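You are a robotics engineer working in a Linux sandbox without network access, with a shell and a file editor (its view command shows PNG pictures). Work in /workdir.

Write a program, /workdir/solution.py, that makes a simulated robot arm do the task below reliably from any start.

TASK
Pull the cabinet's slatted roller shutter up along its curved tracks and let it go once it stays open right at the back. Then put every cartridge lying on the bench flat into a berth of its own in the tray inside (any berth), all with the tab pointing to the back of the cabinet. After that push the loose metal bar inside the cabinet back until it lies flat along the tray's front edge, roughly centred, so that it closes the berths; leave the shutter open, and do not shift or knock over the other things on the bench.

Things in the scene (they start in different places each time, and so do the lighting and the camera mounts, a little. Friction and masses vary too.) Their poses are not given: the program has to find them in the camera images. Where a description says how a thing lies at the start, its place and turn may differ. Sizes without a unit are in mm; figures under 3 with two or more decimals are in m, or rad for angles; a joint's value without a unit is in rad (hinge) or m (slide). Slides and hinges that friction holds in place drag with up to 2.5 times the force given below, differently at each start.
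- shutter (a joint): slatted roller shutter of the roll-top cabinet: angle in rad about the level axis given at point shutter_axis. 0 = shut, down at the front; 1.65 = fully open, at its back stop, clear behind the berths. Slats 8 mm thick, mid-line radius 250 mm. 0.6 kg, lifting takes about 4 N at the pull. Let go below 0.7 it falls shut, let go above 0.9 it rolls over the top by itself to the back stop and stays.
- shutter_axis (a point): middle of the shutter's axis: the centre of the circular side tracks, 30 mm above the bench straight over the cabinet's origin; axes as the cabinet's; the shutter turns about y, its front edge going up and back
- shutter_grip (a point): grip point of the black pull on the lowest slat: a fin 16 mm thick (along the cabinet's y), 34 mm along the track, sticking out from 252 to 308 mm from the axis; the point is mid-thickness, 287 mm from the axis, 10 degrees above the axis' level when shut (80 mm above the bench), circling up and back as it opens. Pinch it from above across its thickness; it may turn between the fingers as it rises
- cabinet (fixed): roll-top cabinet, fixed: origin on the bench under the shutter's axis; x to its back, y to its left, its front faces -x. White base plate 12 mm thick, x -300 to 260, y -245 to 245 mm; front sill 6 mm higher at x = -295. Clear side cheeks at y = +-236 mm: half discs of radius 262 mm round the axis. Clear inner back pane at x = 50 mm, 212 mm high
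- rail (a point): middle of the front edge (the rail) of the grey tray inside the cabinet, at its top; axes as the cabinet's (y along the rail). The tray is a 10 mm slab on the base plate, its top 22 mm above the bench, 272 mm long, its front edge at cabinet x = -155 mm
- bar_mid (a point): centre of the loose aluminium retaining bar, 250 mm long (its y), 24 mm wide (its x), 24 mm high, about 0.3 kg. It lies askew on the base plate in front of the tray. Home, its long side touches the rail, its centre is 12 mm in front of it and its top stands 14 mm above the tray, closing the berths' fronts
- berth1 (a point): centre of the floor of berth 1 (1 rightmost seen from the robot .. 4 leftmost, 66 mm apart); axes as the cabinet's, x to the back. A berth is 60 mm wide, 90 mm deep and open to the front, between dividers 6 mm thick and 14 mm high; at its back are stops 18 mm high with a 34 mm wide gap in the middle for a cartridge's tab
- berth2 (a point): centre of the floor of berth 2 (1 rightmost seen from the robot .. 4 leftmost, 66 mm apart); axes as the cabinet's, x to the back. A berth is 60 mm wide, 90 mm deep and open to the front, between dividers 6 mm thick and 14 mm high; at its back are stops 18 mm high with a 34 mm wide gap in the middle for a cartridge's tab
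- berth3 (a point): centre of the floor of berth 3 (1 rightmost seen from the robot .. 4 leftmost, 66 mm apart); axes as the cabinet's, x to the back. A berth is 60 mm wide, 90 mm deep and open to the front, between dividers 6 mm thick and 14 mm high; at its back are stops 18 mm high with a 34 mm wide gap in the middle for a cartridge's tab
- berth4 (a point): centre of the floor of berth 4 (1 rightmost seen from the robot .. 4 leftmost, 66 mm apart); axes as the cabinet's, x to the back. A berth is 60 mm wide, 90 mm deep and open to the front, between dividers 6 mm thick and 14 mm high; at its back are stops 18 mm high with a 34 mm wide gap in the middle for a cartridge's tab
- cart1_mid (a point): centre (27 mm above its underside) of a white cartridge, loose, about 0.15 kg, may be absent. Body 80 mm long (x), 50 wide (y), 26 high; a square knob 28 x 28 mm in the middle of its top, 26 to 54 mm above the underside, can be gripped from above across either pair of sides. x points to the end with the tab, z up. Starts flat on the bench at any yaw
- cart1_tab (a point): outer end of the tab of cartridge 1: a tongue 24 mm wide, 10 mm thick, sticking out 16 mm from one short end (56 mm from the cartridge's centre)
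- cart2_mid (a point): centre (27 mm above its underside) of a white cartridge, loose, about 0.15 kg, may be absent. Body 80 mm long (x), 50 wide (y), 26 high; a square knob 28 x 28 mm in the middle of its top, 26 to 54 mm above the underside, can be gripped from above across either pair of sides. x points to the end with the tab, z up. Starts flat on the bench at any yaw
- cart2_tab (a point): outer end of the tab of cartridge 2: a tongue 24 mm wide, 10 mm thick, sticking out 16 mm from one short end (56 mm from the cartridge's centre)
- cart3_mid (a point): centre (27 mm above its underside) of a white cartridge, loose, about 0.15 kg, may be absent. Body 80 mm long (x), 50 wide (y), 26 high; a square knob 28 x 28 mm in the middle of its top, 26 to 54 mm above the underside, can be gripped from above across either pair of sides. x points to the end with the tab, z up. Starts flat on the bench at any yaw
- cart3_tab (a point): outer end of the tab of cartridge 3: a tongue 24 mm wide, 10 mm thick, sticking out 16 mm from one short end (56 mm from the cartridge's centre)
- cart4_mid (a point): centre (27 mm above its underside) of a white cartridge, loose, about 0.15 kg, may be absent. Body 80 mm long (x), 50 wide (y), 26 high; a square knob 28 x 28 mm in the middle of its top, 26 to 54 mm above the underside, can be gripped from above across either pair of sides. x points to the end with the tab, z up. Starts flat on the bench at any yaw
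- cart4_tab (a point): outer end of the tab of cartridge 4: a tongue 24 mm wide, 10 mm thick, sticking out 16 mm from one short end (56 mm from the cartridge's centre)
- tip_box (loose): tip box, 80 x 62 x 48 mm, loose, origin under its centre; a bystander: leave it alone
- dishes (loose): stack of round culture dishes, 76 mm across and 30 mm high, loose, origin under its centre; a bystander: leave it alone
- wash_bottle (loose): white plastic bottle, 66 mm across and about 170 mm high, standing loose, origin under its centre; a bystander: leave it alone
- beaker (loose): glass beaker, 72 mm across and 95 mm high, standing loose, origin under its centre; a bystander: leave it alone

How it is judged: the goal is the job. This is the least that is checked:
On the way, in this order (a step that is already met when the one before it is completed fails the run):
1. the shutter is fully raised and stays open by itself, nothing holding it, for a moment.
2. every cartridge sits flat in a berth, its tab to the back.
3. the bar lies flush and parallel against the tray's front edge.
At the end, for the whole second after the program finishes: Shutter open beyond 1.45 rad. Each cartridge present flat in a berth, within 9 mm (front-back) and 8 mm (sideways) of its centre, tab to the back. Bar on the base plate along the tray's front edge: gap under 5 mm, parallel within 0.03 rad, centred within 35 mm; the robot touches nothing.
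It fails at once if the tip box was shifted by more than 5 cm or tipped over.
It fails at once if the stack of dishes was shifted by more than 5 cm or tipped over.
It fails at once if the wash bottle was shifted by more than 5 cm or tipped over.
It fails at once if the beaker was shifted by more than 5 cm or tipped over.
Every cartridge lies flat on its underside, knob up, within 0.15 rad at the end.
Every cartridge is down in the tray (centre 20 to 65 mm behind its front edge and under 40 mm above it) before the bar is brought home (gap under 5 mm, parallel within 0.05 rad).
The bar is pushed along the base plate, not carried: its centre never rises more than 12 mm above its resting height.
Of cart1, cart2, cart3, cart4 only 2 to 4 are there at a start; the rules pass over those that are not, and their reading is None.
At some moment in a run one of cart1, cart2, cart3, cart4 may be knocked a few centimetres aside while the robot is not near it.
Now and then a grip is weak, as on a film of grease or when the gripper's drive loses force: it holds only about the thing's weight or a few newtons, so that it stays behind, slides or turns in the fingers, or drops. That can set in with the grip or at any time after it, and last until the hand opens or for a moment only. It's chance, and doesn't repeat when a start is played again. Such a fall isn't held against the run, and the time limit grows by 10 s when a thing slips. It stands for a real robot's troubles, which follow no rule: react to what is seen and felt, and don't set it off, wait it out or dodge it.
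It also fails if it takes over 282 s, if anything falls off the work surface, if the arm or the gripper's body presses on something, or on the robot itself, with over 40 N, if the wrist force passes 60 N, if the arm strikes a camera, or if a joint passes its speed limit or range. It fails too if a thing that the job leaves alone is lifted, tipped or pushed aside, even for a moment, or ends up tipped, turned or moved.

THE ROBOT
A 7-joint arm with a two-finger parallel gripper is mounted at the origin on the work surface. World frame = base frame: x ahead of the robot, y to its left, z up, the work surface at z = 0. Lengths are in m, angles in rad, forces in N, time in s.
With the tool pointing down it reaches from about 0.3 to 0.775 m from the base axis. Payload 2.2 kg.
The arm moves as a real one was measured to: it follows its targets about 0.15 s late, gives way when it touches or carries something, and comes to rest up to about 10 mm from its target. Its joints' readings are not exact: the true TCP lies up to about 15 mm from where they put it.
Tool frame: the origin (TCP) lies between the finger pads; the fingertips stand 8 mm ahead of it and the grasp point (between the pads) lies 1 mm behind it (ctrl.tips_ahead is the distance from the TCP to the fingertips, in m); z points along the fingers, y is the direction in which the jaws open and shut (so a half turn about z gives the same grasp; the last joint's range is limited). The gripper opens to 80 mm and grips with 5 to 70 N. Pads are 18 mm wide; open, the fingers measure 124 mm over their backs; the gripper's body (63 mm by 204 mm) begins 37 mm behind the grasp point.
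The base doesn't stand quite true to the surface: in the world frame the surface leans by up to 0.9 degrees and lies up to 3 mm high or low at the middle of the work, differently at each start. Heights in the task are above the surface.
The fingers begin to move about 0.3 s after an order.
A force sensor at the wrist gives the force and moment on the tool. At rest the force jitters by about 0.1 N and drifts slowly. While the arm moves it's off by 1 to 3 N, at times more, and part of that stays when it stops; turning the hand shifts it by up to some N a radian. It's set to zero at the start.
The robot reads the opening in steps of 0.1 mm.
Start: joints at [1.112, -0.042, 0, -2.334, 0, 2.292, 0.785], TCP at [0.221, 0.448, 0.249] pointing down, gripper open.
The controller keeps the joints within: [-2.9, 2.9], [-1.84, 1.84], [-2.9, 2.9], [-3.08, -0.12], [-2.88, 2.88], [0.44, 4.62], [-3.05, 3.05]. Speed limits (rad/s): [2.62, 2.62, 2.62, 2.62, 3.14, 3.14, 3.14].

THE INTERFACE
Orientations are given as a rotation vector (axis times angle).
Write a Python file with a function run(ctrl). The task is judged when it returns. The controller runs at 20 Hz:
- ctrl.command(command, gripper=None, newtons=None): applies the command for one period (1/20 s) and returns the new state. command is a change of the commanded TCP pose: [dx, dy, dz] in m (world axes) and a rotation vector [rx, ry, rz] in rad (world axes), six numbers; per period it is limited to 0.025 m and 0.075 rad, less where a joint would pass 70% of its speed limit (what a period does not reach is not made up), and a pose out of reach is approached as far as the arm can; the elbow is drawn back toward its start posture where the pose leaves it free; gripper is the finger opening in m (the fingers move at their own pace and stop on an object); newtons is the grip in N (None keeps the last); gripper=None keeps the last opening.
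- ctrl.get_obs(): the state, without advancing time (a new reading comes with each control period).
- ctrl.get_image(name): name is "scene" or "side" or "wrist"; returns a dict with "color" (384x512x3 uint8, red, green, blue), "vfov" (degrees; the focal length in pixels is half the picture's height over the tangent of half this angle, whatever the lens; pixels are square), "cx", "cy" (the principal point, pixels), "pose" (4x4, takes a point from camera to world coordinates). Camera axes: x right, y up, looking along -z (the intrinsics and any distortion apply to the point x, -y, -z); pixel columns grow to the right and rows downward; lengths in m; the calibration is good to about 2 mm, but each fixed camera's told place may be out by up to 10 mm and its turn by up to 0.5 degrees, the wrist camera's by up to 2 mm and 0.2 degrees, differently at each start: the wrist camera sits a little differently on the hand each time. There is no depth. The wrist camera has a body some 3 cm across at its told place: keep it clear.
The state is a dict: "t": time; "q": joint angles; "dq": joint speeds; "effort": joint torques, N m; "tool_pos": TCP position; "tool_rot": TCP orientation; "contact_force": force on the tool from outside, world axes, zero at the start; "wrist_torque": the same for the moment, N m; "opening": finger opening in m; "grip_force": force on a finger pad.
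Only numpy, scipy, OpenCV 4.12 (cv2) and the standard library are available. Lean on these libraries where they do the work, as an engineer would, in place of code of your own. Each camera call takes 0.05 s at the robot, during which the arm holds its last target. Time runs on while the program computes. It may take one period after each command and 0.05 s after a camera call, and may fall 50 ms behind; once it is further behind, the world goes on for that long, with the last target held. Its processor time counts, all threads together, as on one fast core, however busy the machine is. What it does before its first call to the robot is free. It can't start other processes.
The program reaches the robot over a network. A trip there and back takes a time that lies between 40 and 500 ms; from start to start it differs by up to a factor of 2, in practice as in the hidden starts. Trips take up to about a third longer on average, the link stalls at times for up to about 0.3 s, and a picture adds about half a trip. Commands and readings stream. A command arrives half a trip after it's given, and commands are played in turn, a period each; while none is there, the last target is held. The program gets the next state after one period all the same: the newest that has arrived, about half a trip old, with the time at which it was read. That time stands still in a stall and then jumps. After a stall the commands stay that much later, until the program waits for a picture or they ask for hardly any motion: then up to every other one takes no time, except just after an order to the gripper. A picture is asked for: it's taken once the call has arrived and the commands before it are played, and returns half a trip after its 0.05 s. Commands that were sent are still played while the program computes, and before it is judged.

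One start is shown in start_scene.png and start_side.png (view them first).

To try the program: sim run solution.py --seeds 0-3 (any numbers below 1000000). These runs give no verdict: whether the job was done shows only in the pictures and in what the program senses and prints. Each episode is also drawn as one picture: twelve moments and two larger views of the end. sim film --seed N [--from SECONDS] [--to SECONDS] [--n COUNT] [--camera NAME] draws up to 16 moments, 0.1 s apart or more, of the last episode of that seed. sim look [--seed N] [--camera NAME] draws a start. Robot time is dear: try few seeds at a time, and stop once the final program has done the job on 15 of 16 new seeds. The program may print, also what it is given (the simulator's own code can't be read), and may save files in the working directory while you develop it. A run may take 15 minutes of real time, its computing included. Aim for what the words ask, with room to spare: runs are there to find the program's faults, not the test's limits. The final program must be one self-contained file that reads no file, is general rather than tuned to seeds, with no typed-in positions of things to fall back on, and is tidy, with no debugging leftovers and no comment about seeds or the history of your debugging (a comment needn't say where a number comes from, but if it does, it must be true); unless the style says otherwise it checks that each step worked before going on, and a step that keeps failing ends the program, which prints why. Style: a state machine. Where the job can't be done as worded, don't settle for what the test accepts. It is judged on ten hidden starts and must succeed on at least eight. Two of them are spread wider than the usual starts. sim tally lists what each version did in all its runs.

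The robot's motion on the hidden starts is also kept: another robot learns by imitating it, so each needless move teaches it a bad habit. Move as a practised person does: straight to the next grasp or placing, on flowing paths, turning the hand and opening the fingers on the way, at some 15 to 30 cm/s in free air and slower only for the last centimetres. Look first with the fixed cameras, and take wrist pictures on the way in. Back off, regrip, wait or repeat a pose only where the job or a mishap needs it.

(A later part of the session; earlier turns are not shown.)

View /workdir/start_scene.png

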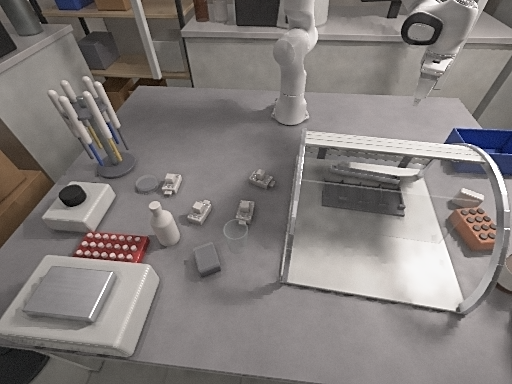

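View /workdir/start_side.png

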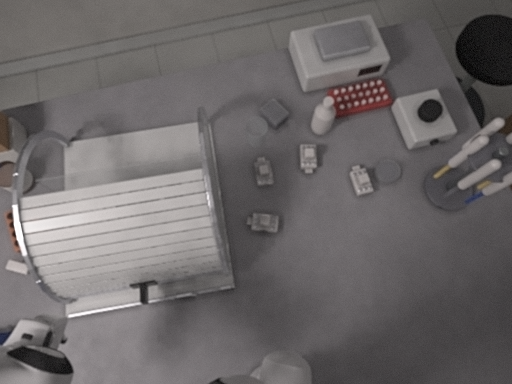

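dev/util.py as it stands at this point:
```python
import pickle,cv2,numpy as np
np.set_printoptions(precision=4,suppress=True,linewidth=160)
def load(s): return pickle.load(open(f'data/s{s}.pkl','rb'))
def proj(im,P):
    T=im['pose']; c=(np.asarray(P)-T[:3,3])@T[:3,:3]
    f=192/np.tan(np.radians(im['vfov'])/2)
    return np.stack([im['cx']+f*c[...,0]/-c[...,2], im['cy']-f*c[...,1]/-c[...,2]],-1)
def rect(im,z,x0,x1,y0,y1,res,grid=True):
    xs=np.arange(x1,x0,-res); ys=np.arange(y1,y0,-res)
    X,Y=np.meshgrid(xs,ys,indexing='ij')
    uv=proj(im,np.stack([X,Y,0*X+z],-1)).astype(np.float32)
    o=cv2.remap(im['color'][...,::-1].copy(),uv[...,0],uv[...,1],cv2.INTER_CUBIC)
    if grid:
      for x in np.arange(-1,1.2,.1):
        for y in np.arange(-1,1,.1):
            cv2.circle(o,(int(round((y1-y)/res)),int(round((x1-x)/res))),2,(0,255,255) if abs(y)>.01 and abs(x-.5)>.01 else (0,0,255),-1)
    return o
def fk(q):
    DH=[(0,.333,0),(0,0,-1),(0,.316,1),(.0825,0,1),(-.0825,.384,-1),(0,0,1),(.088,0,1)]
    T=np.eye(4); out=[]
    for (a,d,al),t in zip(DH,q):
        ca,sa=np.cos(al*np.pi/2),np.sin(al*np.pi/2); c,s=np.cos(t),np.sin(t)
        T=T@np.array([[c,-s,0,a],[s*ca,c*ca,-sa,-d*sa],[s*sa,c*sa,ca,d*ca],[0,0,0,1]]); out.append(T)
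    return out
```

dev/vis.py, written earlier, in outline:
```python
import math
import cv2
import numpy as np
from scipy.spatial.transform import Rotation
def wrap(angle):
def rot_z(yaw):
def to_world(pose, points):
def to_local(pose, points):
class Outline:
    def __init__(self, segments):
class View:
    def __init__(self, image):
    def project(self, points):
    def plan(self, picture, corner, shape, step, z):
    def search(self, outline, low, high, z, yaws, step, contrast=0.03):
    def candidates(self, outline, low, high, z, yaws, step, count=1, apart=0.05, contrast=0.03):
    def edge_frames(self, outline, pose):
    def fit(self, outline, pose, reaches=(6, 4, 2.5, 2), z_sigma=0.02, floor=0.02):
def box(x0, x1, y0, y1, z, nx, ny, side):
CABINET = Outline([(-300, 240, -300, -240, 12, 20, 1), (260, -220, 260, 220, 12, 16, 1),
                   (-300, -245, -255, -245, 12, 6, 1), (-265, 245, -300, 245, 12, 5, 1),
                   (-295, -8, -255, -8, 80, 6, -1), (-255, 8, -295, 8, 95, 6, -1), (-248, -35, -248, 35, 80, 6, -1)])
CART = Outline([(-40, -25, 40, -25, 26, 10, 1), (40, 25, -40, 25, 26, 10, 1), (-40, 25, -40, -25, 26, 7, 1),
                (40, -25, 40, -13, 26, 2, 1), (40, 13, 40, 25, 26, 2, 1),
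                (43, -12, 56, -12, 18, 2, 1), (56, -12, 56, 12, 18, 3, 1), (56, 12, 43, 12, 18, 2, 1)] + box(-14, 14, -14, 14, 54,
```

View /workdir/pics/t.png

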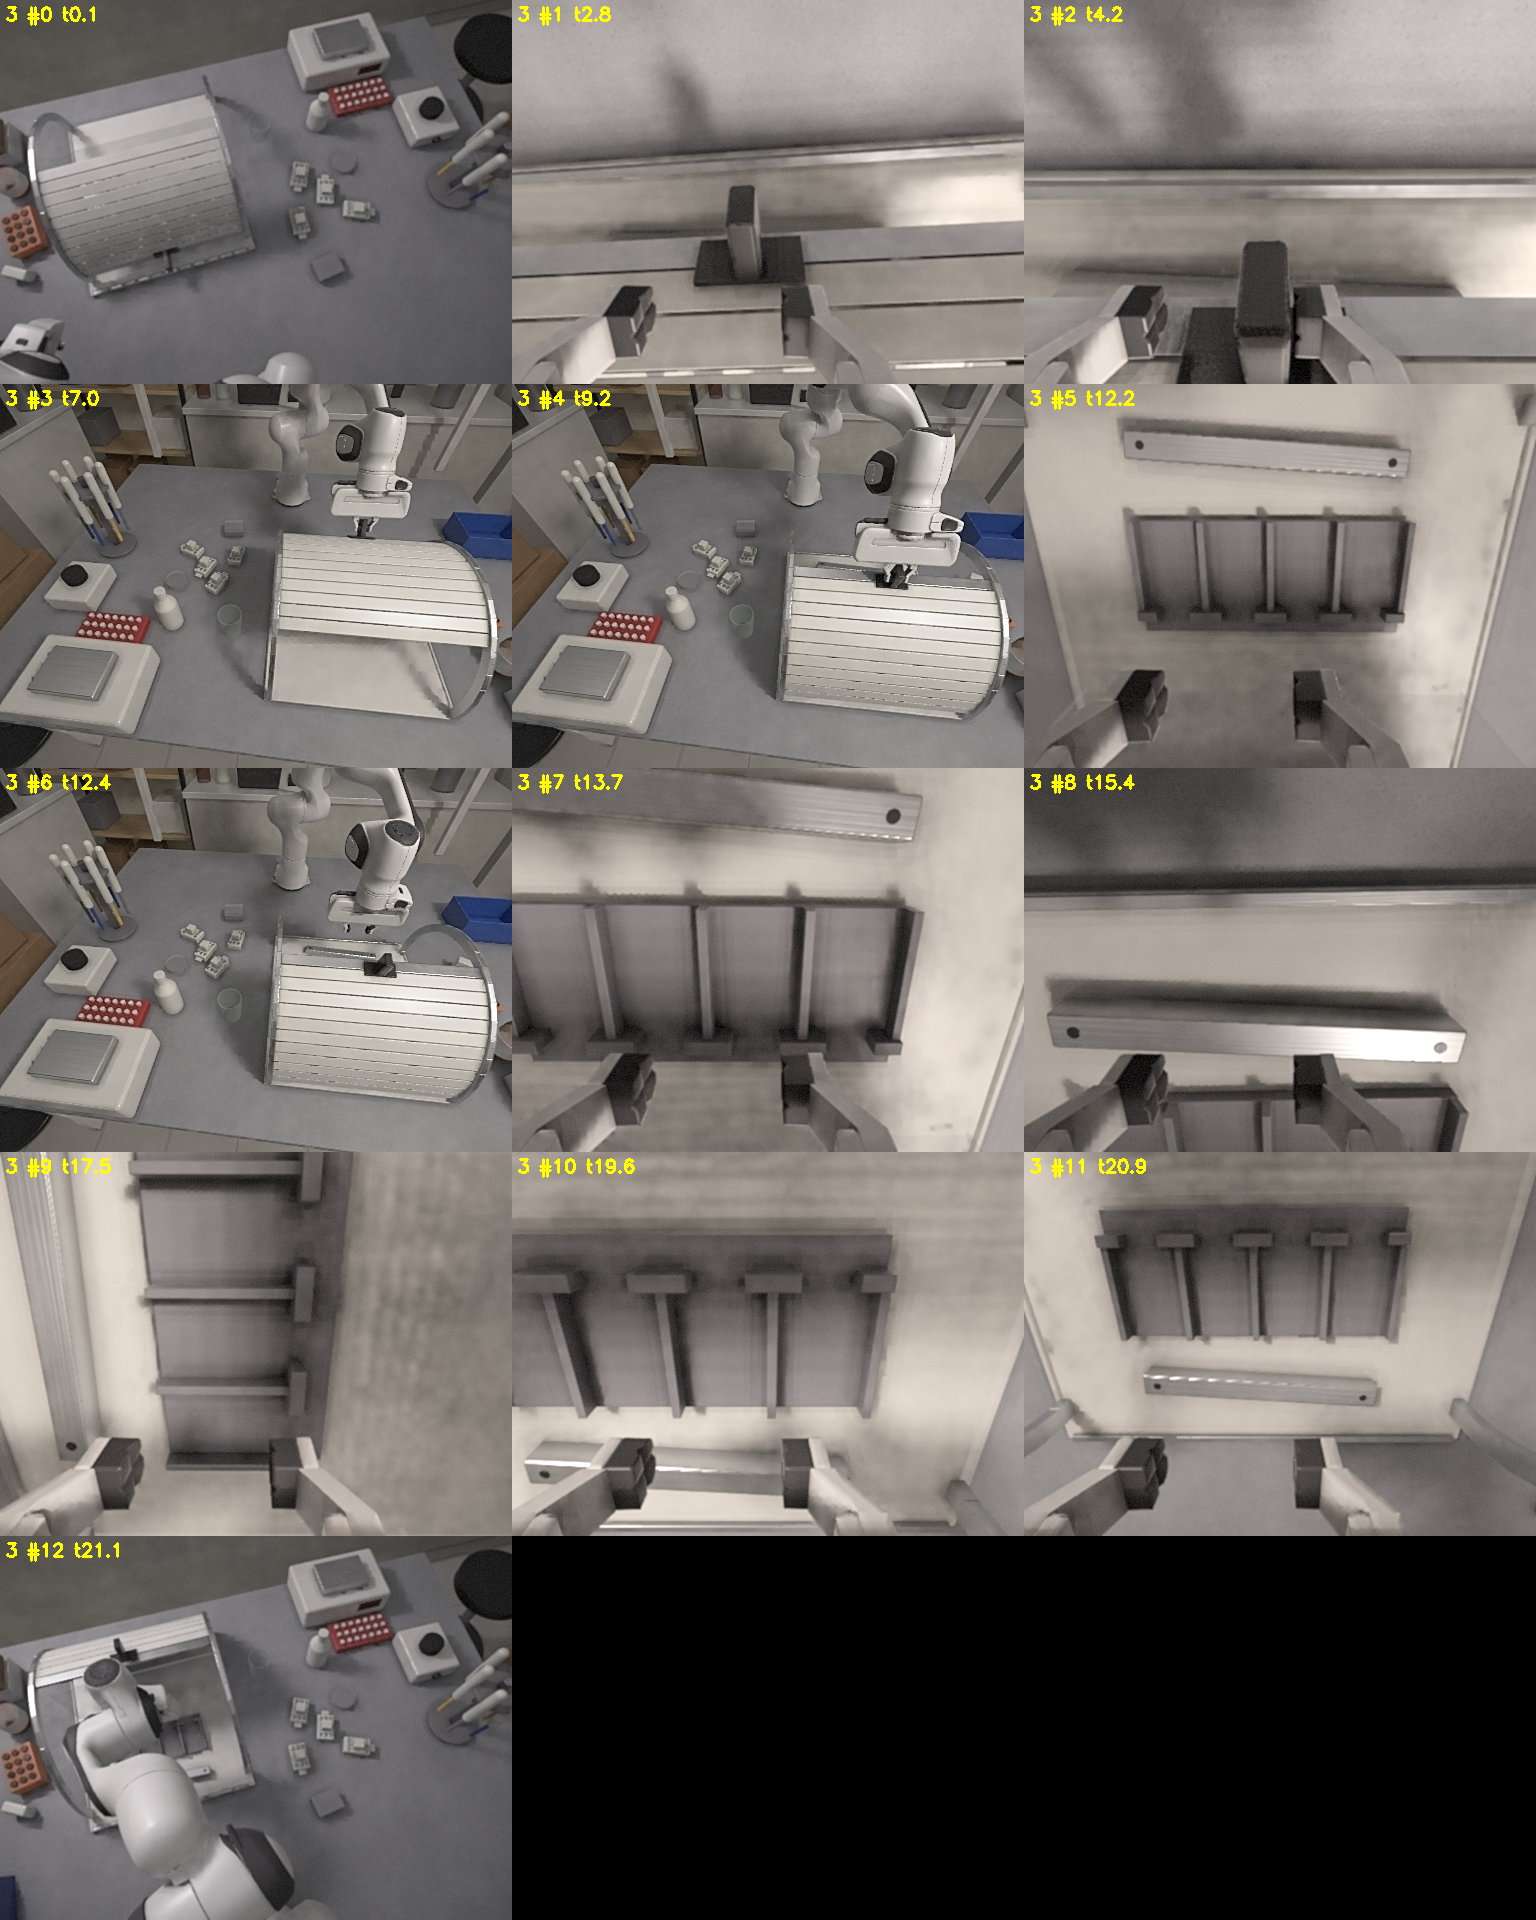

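```bash
cd /workdir; cat > dev/t6.py <<'E'
from util import *
from vis import *
I=pickle.load(open('data/r3.pkl','rb'))['ims']
cab=np.array([.6968,.198,0,.0108])
div=[s for y in (-66,0,66) for s in ((5,y-3,85,y-3,36,8,1),(85,y+3,5,y+3,36,8,1))]
T=Outline(div+[(0,130,0,-130,22,20,-1)])
o=[]
for k in (5,7,9,10,11):
    v=View(I[k][2]); p0=to_world(cab,[-.155,0,0])
    c=max((v.candidates(T,p0[:2]-.025,p0[:2]+.025,z,cab[3]+np.arange(-.03,.031,.01),.001)[0] for z in np.arange(-.012,.013,.003)),key=lambda c:c[1])
    p,q=v.fit(T,c[0],(3,2,2)); print(k,c[1],p,q)
    if k in(10,11,7):
      for z in (.022,.040):
        X,Y=np.meshgrid(np.arange(.14,-.01,-.0004),np.arange(.15,-.15,-.0004),indexing='ij')
        uv=v.project(to_world(p,np.stack([X,Y,0*X+z],-1))).astype(np.float32)
        im=cv2.remap(v.color[...,::-1].copy(),uv[...,0],uv[...,1],2)
        for x in range(0,140,10):
            for y in range(-140,141,10): cv2.circle(im,(int((150-y)*2.5),int((140-x)*2.5)),1,(0,0,255) if x%50==0 or y%50==0 else (0,255,255),-1)
        o.append(im)
v=View(I[1][2]); a=np.radians(10); 
for r in (.259,.308):
    X,Y=np.meshgrid(np.arange(.075,-.075,-.0004)[:len(im)],np.arange(.15,-.15,-.0004),indexing='ij')
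    uv=v.project(to_world(cab,np.stack([-r*np.cos(a)+X*np.sin(a),Y,.03+r*np.sin(a)+X*np.cos(a)],-1))).astype(np.float32)
    im=cv2.remap(v.color[...,::-1].copy(),uv[...,0],uv[...,1],2)
    for x in range(-70,71,10):
        for y in range(-140,141,10): cv2.circle(im,(int((150-y)*2.5),int((75-x)*2.5)),1,(0,0,255) if x%50==0 or y%50==0 else (0,255,255),-1)
    o.append(im)
cv2.imwrite('pics/t.png',np.vstack([np.hstack(o[i:i+2]) for i in range(0,len(o),2)]))
E
python3 dev/t6.py
```

View /workdir/pics/t.png

```text
5 0.9553324580192566 [0.537  0.1914 0.0061 0.0197] 0.6623262521308234
7 0.9212100505828857 [0.5346 0.1939 0.0062 0.0198] 0.5430576638001944
9 0.8344209790229797 [0.5392 0.1942 0.006  0.0205] 0.5982374871869126
10 0.8457640409469604 [0.5418 0.1935 0.0063 0.0218] 0.5359525863555114
11 0.8982131481170654 [0.5426 0.1919 0.0064 0.0134] 0.5557391817149664
```

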